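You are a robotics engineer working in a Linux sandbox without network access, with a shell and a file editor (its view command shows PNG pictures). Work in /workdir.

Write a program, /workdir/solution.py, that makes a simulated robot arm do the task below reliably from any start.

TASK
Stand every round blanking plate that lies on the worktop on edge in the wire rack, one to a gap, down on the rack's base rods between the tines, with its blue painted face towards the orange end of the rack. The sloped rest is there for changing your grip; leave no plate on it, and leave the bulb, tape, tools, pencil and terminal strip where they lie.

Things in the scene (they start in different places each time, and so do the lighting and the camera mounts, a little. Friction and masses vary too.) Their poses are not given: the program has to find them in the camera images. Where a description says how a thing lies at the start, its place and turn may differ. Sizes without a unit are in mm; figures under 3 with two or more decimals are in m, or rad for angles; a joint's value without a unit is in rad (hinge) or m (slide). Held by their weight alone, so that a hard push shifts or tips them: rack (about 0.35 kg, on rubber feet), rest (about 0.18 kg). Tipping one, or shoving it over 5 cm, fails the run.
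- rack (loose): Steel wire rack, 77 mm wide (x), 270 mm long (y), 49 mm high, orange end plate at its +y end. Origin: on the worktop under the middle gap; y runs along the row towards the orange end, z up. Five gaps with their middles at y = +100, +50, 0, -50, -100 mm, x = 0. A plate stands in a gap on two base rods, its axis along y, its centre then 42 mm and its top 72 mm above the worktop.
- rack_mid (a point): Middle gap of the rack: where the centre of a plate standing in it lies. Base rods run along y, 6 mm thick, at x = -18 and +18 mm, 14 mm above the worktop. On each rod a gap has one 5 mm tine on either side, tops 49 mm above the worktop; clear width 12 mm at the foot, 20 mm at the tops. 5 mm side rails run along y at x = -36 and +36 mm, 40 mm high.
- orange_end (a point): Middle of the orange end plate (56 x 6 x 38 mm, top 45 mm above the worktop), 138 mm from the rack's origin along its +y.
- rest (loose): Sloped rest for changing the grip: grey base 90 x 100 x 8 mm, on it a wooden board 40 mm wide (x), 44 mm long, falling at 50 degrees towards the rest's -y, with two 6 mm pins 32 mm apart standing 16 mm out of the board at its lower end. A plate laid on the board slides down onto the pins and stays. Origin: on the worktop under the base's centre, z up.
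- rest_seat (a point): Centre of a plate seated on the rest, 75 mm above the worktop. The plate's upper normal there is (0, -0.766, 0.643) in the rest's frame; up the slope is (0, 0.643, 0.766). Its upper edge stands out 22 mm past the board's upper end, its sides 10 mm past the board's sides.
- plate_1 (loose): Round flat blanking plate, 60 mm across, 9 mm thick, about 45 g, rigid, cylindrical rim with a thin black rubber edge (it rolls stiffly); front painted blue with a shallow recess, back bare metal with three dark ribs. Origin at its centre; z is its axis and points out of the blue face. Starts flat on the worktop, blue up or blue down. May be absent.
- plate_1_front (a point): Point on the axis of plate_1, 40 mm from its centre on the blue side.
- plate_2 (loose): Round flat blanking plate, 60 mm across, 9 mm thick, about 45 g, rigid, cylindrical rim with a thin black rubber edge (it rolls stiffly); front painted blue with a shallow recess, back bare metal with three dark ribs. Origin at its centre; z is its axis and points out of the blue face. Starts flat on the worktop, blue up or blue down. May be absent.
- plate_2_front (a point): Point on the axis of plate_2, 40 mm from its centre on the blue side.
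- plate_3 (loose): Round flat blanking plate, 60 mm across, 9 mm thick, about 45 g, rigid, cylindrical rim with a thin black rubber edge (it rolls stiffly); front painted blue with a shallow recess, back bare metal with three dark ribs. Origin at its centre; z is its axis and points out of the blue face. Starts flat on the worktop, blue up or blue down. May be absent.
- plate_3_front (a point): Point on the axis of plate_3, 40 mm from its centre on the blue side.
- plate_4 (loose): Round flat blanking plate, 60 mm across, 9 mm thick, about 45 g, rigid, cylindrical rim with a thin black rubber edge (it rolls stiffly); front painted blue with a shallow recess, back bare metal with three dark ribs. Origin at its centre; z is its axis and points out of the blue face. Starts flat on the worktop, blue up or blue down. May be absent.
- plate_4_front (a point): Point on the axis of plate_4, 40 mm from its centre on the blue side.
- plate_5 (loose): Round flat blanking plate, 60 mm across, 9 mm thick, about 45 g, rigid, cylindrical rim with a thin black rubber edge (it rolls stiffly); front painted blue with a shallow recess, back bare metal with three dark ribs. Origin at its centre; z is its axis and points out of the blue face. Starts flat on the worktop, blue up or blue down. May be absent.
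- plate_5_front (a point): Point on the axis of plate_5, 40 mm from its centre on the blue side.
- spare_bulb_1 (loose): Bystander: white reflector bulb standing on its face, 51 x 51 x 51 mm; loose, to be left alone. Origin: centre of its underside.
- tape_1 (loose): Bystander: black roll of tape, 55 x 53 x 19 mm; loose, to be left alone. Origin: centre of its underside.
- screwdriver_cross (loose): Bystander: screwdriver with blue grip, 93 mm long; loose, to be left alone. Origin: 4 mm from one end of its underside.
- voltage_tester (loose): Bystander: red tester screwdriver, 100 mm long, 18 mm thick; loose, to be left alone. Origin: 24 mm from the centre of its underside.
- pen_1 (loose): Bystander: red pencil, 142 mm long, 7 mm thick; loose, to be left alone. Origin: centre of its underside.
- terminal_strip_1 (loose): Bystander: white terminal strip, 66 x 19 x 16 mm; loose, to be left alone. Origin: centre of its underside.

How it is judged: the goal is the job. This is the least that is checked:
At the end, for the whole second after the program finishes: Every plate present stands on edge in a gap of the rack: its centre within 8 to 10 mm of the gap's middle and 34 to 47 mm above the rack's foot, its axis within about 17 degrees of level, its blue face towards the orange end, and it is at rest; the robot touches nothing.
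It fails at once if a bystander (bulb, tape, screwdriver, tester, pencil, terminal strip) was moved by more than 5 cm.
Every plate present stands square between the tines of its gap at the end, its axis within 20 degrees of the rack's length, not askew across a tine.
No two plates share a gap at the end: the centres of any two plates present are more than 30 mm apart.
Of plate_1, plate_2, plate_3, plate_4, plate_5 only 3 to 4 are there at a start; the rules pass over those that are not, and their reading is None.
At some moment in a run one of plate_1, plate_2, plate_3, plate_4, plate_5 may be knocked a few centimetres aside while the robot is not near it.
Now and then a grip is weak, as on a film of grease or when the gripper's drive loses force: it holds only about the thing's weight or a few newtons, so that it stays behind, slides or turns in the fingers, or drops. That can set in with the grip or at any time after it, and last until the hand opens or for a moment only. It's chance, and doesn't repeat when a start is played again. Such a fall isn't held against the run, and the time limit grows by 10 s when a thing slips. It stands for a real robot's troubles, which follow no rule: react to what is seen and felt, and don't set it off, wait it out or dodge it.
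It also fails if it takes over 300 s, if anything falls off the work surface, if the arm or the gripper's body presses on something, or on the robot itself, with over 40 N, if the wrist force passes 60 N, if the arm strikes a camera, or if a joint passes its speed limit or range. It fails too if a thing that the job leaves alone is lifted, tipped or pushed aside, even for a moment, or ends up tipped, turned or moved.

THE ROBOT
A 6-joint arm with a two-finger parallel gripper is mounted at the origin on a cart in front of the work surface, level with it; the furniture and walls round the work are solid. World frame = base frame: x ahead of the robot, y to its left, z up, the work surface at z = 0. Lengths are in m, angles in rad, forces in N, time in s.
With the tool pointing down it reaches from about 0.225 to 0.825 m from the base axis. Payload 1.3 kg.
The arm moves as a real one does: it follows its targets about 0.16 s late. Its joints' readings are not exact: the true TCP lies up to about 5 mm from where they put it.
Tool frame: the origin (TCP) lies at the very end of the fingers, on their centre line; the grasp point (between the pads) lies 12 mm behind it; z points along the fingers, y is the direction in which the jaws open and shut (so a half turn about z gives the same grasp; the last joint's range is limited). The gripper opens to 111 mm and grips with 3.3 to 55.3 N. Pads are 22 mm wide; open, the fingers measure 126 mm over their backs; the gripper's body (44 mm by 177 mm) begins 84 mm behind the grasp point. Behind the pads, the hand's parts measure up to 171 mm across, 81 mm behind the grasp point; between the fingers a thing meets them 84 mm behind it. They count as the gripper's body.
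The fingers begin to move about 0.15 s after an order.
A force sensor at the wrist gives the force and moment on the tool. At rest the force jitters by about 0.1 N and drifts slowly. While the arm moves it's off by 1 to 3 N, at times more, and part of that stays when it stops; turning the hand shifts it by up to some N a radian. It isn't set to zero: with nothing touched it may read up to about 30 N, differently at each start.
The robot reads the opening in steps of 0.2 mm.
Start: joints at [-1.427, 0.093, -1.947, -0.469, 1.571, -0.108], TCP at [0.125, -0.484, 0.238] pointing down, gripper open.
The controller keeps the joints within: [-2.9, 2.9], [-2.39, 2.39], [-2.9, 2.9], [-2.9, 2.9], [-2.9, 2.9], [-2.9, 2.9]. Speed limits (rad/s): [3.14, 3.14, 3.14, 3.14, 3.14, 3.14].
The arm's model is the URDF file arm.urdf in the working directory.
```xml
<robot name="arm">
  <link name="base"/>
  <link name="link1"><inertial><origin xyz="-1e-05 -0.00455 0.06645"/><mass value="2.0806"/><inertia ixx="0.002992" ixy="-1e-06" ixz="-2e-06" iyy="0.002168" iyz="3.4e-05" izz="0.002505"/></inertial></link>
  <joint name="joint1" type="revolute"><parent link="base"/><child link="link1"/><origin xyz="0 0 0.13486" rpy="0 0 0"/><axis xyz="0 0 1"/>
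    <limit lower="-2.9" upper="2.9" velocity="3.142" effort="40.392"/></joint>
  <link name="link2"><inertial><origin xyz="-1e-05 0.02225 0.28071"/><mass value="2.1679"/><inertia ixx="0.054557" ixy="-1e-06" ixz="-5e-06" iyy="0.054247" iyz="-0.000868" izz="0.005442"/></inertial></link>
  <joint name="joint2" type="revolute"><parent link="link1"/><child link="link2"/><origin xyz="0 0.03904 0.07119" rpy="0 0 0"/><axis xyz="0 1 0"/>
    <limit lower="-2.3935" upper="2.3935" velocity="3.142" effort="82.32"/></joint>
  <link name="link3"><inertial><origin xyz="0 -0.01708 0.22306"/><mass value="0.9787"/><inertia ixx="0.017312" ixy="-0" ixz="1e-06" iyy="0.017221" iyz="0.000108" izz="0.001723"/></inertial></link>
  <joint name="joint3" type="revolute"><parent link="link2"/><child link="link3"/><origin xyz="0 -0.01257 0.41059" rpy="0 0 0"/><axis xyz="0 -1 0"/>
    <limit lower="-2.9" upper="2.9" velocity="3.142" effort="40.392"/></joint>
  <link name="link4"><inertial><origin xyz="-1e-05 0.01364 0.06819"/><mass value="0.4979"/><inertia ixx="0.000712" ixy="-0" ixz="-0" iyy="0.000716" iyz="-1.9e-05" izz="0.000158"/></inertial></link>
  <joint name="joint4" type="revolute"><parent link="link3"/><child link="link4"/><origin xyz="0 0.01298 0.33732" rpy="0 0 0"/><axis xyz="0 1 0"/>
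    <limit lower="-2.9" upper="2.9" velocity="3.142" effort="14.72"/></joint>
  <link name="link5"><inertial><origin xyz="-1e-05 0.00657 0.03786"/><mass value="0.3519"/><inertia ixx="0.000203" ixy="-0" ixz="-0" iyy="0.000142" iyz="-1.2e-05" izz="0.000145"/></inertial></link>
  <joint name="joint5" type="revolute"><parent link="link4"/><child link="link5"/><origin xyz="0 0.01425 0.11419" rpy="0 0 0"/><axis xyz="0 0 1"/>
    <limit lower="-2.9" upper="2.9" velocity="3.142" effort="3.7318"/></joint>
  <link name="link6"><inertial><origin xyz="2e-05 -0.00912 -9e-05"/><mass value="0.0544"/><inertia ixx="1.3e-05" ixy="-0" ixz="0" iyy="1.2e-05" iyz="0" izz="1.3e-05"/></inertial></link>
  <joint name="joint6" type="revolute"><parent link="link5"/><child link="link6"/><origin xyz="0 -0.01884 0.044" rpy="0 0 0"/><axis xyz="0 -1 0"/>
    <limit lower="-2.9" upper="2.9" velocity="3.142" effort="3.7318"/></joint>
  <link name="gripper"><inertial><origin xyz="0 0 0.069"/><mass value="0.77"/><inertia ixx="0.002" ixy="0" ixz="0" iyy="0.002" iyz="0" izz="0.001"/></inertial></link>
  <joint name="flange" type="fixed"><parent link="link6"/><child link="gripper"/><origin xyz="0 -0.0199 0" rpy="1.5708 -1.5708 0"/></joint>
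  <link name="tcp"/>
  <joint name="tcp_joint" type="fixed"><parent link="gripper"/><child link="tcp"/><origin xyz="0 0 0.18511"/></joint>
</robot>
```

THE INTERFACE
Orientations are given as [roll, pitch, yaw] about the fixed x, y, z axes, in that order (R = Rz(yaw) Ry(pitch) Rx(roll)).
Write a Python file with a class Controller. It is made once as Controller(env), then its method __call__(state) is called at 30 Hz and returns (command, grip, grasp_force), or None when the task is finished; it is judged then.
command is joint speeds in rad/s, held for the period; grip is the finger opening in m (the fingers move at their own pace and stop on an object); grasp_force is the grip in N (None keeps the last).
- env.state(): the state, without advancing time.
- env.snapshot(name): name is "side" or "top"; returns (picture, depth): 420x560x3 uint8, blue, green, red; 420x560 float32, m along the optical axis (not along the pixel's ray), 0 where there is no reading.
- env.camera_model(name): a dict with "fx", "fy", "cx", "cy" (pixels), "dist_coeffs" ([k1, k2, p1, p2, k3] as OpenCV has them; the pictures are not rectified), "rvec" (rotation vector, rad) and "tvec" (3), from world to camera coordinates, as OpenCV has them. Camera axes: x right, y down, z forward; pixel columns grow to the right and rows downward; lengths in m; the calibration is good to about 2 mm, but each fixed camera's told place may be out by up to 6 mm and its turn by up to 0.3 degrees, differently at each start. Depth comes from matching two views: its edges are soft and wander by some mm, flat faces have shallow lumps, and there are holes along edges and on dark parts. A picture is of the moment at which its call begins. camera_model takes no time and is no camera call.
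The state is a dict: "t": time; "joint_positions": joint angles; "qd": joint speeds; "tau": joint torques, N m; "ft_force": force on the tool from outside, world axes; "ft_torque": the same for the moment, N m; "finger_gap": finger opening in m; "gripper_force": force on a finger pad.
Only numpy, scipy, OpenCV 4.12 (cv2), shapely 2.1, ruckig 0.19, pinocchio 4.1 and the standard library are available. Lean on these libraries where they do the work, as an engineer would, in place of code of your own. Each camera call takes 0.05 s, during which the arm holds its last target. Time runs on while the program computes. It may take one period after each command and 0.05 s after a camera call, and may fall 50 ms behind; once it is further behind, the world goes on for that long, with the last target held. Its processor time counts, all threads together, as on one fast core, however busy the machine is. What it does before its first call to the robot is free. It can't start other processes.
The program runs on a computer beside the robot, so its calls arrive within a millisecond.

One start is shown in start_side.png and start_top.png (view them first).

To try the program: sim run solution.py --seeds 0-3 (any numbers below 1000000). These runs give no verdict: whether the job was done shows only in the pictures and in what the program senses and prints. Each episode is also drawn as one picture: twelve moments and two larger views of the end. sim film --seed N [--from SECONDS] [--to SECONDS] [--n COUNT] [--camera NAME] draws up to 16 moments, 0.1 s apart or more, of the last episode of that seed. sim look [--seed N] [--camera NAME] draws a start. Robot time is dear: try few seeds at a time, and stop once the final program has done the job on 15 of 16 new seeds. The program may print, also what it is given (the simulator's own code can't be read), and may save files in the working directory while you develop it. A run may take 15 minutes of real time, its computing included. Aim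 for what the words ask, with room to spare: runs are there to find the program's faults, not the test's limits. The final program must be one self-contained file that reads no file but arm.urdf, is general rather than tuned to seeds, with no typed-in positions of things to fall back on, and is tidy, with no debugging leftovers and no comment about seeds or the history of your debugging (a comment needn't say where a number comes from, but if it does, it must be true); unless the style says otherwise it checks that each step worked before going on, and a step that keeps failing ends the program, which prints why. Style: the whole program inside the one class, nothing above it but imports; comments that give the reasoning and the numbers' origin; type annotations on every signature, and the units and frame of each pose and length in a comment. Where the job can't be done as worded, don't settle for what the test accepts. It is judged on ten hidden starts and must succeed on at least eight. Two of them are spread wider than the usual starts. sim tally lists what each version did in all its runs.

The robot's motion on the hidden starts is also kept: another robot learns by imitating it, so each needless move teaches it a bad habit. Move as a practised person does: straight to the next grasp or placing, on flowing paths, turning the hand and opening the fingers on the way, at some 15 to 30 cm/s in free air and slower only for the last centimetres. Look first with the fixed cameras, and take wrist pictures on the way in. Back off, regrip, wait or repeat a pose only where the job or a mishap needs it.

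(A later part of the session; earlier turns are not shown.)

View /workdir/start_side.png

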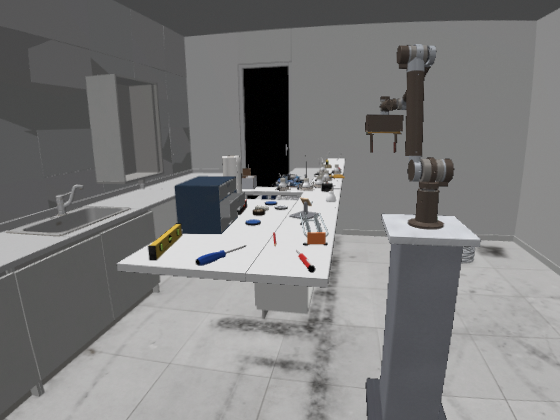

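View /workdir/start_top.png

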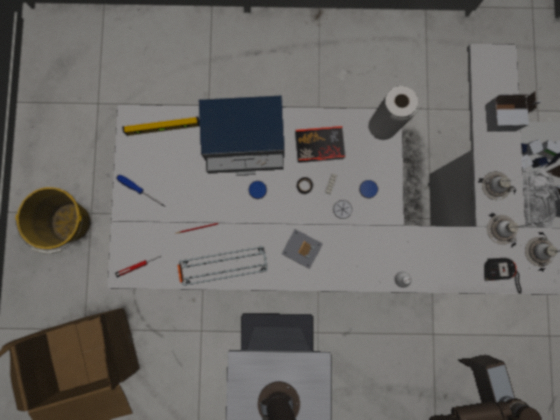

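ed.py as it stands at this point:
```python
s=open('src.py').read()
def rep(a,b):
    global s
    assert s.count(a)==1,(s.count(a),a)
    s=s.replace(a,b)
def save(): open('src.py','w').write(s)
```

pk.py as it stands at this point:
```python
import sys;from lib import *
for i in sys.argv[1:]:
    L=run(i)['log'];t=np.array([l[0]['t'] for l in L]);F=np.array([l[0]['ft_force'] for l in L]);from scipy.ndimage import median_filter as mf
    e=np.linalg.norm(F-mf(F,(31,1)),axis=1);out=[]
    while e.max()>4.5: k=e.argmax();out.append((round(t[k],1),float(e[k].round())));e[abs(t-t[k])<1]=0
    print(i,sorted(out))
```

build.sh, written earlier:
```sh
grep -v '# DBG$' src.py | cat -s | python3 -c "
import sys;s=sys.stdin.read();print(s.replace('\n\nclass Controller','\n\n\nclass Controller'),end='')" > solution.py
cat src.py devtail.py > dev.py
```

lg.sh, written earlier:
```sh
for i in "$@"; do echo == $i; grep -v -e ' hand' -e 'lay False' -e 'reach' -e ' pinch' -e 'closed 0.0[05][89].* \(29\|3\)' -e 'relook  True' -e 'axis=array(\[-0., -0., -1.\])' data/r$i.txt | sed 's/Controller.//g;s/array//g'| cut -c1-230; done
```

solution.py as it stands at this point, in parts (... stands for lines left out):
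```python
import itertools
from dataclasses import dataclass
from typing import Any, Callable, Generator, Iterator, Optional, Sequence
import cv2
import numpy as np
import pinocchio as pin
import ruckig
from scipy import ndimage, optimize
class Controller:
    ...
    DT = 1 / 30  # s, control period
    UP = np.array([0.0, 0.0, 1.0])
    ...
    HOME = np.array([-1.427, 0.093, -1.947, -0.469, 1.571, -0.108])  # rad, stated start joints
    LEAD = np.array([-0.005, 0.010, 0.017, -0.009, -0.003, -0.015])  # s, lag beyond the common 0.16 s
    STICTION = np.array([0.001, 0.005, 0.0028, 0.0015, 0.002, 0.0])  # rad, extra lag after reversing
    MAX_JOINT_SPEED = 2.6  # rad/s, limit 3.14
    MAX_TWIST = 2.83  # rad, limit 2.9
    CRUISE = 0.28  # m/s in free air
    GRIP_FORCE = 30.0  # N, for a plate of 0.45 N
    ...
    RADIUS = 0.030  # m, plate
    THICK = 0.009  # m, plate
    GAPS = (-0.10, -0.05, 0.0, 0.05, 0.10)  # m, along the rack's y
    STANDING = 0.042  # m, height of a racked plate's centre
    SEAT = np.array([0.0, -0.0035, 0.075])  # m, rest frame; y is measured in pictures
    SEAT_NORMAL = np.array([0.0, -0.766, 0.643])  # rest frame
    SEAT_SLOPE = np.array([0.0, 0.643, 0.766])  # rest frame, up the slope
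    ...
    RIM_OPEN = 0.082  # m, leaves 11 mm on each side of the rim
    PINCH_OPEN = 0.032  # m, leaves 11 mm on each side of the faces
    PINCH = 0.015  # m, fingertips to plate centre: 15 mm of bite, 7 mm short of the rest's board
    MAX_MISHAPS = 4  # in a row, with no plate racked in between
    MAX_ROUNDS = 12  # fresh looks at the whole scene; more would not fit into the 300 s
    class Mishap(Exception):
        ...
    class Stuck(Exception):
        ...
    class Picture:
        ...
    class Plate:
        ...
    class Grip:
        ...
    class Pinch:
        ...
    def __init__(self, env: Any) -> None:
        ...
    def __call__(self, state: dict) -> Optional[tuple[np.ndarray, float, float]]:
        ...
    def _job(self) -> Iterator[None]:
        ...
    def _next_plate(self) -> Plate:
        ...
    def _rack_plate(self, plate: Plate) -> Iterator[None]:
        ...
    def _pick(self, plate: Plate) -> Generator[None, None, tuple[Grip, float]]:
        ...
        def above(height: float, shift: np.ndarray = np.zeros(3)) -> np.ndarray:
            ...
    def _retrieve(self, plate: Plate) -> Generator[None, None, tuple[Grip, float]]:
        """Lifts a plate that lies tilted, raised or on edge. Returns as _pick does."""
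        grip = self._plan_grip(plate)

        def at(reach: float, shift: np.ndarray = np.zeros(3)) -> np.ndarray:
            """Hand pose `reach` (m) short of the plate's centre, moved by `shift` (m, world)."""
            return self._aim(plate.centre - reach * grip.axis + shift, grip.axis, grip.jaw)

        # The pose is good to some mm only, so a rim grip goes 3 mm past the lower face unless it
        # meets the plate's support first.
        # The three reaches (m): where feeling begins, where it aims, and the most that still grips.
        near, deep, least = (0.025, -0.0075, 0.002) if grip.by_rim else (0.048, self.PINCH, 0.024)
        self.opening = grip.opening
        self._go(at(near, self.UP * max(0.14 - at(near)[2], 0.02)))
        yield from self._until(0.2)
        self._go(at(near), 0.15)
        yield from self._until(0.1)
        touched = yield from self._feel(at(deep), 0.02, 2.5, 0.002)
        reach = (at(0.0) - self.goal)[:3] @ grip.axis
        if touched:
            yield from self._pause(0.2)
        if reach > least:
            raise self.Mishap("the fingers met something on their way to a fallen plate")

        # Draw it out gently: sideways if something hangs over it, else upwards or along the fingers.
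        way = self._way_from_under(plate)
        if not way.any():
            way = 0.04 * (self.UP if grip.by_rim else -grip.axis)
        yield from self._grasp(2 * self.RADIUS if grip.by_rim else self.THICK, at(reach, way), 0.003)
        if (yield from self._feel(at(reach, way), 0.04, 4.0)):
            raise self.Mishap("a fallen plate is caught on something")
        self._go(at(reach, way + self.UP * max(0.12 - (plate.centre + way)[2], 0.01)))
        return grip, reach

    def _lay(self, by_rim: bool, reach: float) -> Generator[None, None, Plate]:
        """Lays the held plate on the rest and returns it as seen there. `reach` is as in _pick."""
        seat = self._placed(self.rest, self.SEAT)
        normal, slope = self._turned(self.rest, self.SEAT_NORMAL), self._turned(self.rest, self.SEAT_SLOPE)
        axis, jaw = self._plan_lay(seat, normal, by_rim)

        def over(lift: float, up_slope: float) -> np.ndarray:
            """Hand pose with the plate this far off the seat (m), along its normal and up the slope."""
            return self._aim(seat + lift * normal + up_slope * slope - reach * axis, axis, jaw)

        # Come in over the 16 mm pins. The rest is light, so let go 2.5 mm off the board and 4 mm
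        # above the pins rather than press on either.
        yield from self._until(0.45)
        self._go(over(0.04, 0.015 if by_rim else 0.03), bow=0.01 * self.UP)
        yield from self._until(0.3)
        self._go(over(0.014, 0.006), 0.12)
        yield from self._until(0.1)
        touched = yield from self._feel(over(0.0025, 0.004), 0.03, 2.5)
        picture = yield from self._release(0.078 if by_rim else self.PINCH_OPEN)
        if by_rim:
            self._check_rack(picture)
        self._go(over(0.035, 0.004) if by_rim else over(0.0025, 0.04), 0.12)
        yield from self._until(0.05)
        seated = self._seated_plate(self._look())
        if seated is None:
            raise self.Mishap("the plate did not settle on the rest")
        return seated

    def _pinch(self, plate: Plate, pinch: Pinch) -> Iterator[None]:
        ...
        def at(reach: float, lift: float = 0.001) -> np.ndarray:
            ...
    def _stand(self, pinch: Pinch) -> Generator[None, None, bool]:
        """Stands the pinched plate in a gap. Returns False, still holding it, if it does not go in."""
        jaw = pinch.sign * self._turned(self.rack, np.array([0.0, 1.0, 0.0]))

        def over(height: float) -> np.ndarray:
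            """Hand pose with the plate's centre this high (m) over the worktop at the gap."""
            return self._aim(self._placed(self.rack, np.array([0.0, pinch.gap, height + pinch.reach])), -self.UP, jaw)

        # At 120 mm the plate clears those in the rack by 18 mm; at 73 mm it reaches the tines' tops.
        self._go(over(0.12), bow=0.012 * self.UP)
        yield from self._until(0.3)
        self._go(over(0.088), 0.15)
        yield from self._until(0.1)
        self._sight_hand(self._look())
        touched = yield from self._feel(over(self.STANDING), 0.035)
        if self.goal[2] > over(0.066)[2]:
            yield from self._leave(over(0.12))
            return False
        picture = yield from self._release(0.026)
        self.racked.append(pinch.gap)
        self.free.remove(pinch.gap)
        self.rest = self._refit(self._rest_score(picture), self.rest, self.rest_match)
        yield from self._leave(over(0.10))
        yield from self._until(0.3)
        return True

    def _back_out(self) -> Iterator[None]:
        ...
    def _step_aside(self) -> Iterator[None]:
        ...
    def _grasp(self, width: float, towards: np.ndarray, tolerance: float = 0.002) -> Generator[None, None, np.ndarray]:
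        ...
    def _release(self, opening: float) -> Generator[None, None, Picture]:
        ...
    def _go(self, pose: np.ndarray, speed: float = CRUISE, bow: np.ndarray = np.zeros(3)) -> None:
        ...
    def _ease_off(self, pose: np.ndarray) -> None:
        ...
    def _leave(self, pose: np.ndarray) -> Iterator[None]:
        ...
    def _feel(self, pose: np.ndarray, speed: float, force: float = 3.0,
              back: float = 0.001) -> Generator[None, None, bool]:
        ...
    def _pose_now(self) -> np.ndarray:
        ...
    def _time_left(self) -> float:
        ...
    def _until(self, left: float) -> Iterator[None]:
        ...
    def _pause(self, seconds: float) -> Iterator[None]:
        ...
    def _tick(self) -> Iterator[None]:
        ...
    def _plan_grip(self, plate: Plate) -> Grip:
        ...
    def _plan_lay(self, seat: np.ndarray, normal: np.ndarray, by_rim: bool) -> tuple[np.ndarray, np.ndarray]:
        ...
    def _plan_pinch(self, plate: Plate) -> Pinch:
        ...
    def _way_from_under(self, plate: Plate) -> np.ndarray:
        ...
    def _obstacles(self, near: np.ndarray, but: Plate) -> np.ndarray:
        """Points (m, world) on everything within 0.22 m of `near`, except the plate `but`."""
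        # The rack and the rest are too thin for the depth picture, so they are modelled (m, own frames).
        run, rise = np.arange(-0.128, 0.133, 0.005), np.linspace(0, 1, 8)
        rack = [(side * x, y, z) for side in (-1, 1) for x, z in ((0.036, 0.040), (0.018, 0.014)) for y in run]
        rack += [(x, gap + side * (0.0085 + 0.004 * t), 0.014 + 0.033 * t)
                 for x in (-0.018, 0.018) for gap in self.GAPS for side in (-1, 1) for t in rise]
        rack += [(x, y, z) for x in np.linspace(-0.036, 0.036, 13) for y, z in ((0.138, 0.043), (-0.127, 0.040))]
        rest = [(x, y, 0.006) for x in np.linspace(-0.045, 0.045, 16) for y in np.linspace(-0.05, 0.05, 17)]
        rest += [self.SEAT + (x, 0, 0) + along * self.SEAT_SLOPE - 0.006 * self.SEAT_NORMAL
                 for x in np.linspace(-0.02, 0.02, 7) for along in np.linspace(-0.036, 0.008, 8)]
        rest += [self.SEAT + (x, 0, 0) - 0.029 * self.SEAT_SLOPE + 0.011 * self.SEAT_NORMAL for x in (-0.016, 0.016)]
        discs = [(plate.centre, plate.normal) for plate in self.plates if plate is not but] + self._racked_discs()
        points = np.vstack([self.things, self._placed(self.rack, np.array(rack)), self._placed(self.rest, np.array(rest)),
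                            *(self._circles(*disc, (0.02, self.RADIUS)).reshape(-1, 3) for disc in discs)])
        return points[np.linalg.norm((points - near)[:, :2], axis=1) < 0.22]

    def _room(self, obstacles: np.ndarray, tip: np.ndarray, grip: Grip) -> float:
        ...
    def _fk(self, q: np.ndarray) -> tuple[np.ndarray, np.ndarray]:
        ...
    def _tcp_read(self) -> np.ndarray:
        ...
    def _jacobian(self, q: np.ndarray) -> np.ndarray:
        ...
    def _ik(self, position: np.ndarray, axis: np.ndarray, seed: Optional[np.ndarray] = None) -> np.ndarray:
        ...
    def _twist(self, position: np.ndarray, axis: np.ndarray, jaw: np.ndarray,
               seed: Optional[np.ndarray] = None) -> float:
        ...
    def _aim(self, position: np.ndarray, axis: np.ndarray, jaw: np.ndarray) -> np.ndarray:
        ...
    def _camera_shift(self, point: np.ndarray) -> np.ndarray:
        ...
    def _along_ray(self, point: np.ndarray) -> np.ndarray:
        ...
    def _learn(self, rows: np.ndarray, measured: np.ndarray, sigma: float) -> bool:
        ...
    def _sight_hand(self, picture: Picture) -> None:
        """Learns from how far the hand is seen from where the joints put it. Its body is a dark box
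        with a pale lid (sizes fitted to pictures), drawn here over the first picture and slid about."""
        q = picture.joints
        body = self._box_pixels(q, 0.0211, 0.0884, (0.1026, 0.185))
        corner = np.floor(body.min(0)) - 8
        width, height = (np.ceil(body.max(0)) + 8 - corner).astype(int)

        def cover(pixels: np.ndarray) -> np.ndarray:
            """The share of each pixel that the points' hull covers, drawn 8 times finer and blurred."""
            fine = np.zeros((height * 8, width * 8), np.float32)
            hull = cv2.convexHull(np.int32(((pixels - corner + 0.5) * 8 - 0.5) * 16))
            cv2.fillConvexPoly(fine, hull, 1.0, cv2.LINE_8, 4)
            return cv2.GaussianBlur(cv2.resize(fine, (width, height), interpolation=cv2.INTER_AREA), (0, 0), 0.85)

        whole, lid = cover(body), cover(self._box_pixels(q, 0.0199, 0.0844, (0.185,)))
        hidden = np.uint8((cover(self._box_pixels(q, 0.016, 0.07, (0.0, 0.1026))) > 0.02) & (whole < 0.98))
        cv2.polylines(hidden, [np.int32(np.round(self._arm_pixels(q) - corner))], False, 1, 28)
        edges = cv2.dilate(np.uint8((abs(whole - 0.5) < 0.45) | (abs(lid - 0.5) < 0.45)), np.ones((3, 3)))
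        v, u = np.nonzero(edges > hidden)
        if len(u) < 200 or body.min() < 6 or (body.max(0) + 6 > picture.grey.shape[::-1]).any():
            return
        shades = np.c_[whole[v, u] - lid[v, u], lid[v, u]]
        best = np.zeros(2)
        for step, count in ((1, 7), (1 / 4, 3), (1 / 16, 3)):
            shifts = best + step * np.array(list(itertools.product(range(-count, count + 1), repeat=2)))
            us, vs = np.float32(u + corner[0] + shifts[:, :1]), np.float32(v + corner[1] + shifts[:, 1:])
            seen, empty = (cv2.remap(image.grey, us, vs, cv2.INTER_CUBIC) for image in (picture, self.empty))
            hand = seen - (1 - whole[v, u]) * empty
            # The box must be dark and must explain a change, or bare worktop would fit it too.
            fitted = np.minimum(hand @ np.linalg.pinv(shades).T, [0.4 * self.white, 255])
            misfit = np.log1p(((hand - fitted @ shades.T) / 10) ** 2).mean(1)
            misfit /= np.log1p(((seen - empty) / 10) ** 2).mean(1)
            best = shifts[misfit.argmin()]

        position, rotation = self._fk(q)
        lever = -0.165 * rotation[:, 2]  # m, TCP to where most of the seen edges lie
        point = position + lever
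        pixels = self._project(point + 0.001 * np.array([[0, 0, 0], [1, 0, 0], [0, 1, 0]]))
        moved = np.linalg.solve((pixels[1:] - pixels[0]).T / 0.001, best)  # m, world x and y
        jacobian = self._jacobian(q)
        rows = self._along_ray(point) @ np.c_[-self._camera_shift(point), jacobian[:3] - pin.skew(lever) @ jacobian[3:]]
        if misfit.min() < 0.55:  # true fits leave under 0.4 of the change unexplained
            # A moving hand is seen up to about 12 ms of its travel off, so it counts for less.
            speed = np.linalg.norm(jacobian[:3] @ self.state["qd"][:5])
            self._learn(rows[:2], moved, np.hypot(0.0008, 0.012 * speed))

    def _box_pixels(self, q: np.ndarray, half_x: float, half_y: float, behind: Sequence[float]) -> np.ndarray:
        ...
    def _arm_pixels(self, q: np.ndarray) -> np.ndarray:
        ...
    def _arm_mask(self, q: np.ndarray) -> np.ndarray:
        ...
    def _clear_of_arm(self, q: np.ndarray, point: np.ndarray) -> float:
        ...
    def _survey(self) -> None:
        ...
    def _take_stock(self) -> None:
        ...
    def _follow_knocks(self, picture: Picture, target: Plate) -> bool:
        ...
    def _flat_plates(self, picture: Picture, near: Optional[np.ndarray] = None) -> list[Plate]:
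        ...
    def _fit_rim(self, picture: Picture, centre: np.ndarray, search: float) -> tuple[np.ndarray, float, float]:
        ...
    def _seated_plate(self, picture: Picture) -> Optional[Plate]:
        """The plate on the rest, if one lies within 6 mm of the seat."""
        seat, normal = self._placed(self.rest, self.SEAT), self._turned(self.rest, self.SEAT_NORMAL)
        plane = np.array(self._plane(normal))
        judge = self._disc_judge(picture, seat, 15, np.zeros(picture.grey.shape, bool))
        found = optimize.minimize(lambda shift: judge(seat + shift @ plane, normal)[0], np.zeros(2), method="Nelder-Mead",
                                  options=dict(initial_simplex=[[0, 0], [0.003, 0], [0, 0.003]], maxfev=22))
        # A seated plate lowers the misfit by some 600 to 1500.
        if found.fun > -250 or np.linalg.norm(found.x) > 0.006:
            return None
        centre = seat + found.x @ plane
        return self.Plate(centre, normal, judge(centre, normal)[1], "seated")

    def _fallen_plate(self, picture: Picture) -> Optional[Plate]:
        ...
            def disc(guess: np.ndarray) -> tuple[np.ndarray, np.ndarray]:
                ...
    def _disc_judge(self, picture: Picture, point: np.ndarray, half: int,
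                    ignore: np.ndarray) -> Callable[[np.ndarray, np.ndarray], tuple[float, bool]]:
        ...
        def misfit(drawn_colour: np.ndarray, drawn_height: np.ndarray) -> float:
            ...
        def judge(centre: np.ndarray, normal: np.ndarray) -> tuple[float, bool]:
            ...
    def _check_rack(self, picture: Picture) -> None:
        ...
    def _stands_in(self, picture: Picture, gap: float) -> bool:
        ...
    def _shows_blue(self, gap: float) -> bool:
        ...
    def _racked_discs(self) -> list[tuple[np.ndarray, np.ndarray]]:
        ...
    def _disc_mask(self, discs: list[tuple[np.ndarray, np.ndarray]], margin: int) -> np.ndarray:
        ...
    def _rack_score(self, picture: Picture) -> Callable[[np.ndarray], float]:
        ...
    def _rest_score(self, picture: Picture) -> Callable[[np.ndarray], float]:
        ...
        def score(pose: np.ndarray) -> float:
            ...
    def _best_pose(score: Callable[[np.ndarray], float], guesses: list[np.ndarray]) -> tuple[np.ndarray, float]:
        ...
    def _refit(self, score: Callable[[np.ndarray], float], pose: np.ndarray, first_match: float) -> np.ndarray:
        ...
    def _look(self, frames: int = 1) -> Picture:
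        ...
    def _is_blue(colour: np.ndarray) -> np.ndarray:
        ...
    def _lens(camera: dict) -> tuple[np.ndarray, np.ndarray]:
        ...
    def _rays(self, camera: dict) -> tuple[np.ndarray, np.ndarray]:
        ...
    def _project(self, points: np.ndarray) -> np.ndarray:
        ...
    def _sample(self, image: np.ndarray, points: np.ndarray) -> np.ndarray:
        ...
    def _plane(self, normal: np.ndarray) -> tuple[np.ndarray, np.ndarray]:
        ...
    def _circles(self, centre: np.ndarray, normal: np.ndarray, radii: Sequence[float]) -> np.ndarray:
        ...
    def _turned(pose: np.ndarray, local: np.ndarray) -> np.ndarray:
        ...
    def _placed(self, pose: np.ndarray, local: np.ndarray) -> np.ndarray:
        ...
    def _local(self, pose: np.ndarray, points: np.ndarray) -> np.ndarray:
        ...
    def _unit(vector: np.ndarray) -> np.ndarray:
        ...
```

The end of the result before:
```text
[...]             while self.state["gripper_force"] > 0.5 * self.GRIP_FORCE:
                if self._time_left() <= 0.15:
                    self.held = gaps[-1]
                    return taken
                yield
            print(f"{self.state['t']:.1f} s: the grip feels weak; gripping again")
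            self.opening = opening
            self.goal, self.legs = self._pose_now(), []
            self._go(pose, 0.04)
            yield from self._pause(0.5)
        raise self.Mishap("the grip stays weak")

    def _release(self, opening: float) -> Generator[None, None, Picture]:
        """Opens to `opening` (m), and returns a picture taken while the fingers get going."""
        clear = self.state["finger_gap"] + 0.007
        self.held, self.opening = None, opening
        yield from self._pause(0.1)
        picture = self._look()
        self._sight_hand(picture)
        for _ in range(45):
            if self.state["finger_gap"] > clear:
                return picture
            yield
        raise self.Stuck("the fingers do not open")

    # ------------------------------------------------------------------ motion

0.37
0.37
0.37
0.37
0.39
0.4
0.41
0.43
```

```bash
cd /workdir; python3 - <<'E'
import ed
from ed import *
rep("touched = yield from self._feel(over(0.0025","yield from self._feel(over(0.0025");rep("        self.dbg('lay', touched)  # DBG\n","")
rep("        touched = yield from self._feel(over(self.STANDING)","        # A stop below 66 mm is on a rod or a side rail, with the plate already between its tines.\n        yield from self._feel(over(self.STANDING)");rep("self.dbg('stand', touched,","self.dbg('stand',")
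rep("leave under 0.4 of the change unexplained","leave up to about 0.45 of the change unexplained")
ed.s=ed.s.replace("seed","start")
rep('''        points = np.vstack([self.things, self._placed(self.rack, np.array(rack)), self._placed(self.rest, np.array(rest)),
''','''        points = np.vstack([self.things, self._placed(self.rack, np.array(rack)),
                            self._placed(self.rest, np.array(rest)),
''')
rep('''np.zeros(2), method="Nelder-Mead",
                                  options=dict(initial_simplex=[[0, 0]''','''np.zeros(2),
                                  method="Nelder-Mead",
                                  options=dict(initial_simplex=[[0, 0]''')
rep('''        # The pose is good to some mm only, so a rim grip goes 3 mm past the lower face unless it
        # meets the plate's support first.
        # The three reaches (m): where feeling begins, where it aims, and the most that still grips.
        near, deep, least =''','''        # Reaches (m): where feeling begins, where it aims, and the most that still grips. The pose is
        # good to some mm only, so a rim grip aims 3 mm past the lower face and may meet the support.
        near, deep, shallow =''');rep("if reach > least","if reach > shallow")
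save()
E
sh build.sh; cat >> dev.py <<'E'
_Dev=Controller
class Controller(_Dev):
    n1=n2=0
    def _stand(s,p):
        s.n1+=1;r=s.rack.copy()
        if s.n1==1: s.rack=r+[0,.0125,0]
        ok=yield from super()._stand(p)
        if s.n1==1: s.rack=r
        return ok
    def _follow_knocks(s,p,t):
        m=super()._follow_knocks(p,t);s.n2+=1
        if s.n2 in(2,4): t.centre=t.centre+[.022,.02*(s.n2-3),0]
        return m
E
sim run dev.py --seeds 110; sh lg.sh 21 | grep -v refit | cut -c1-130; python3 pk.py 21
```

```text
seed 110: ran (87.47 s, 1.08 s of it while the program computed)
  peaks (forces smoothed over 0.04 s; joint_speed as a share of its limit): {'wrist_N': 9.44, 'joint_speed': 0.66}
  printed:
    15.9 s: the plate does not enter its gap; taking a new grip
    30.0 s: the fingers closed to 0.5 mm, not to 60 mm
    51.5 s: the fingers did not come down on the worktop beside the plate
    done: 4 plates stand in the rack
    log 21 [ 0.005  -0.0006 -0.0003  0.0008 -0.0037 -0.002   0.003  -0.0009  0.0031  0.0004 -0.    ]
seed 110 drawn, picture: /workdir/pics/film_55_110.png
1 run
== 21
0.00 rest [0.5586 0.129  0.7231] 8.204374313354492 rack [ 0.4591  0.1832 -0.0014] 47.697776794433594
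0.00 plates [(([ 0.4954, -0.1823]), True), (([ 0.515 , -0.2696]), True), (([ 0.6215, -0.238 ]), True), (([0.6442, 0.0003]), False)
4.67 touch True True -0.0015 -0.0018
9.41 seated [-0.0009 -0.0027] -963.38
15.62 stand 0.0287
19.34 seated [0.0002 0.0006] -1092.4
25.12 stand 0.0
29.16 touch False False 0.0009 0.0023
30.04 closed 0.00048 0.1
30.04 MISHAP the fingers closed to 0.5 mm, not to 60 mm
33.08 seated [ 0.0017 -0.1523] 0.0
33.08 stock [0.05] [-0.1, -0.05, 0.0, 0.1] [Plate(centre=([ 0.4926, -0.1705,  0.0045]), normal=([0., 0., 1.]), blue_up=True, place
35.95 touch False False 0.0004 0.0018
40.55 seated [-0.0011 -0.0021] -914.95
47.83 stand 0.0
51.47 touch False True 0.0157 0.0174
51.47 MISHAP the fingers did not come down on the worktop beside the plate
54.50 seated [ 0.0017 -0.1523] 0.0
54.50 stock [0.05, 0.0] [-0.1, -0.05, 0.1] [Plate(centre=([ 0.6216, -0.2379,  0.0045]), normal=([0., 0., 1.]), blue_up=True, place
57.87 touch False False -0.0 0.0017
62.30 seated [-0.0008 -0.0006] -1160.38
69.65 stand 0.0
72.98 touch False False 0.0001 0.0017
76.82 seated [-0.0021 -0.0006] -722.29
83.23 stand 0.0
85.52 seated [ 0.0017 -0.1523] 0.0
85.52 stock [0.05, 0.0, -0.05, -0.1] [0.1] []
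21 [(np.float64(4.8), 8.0), (np.float64(15.7), 11.0)]
```

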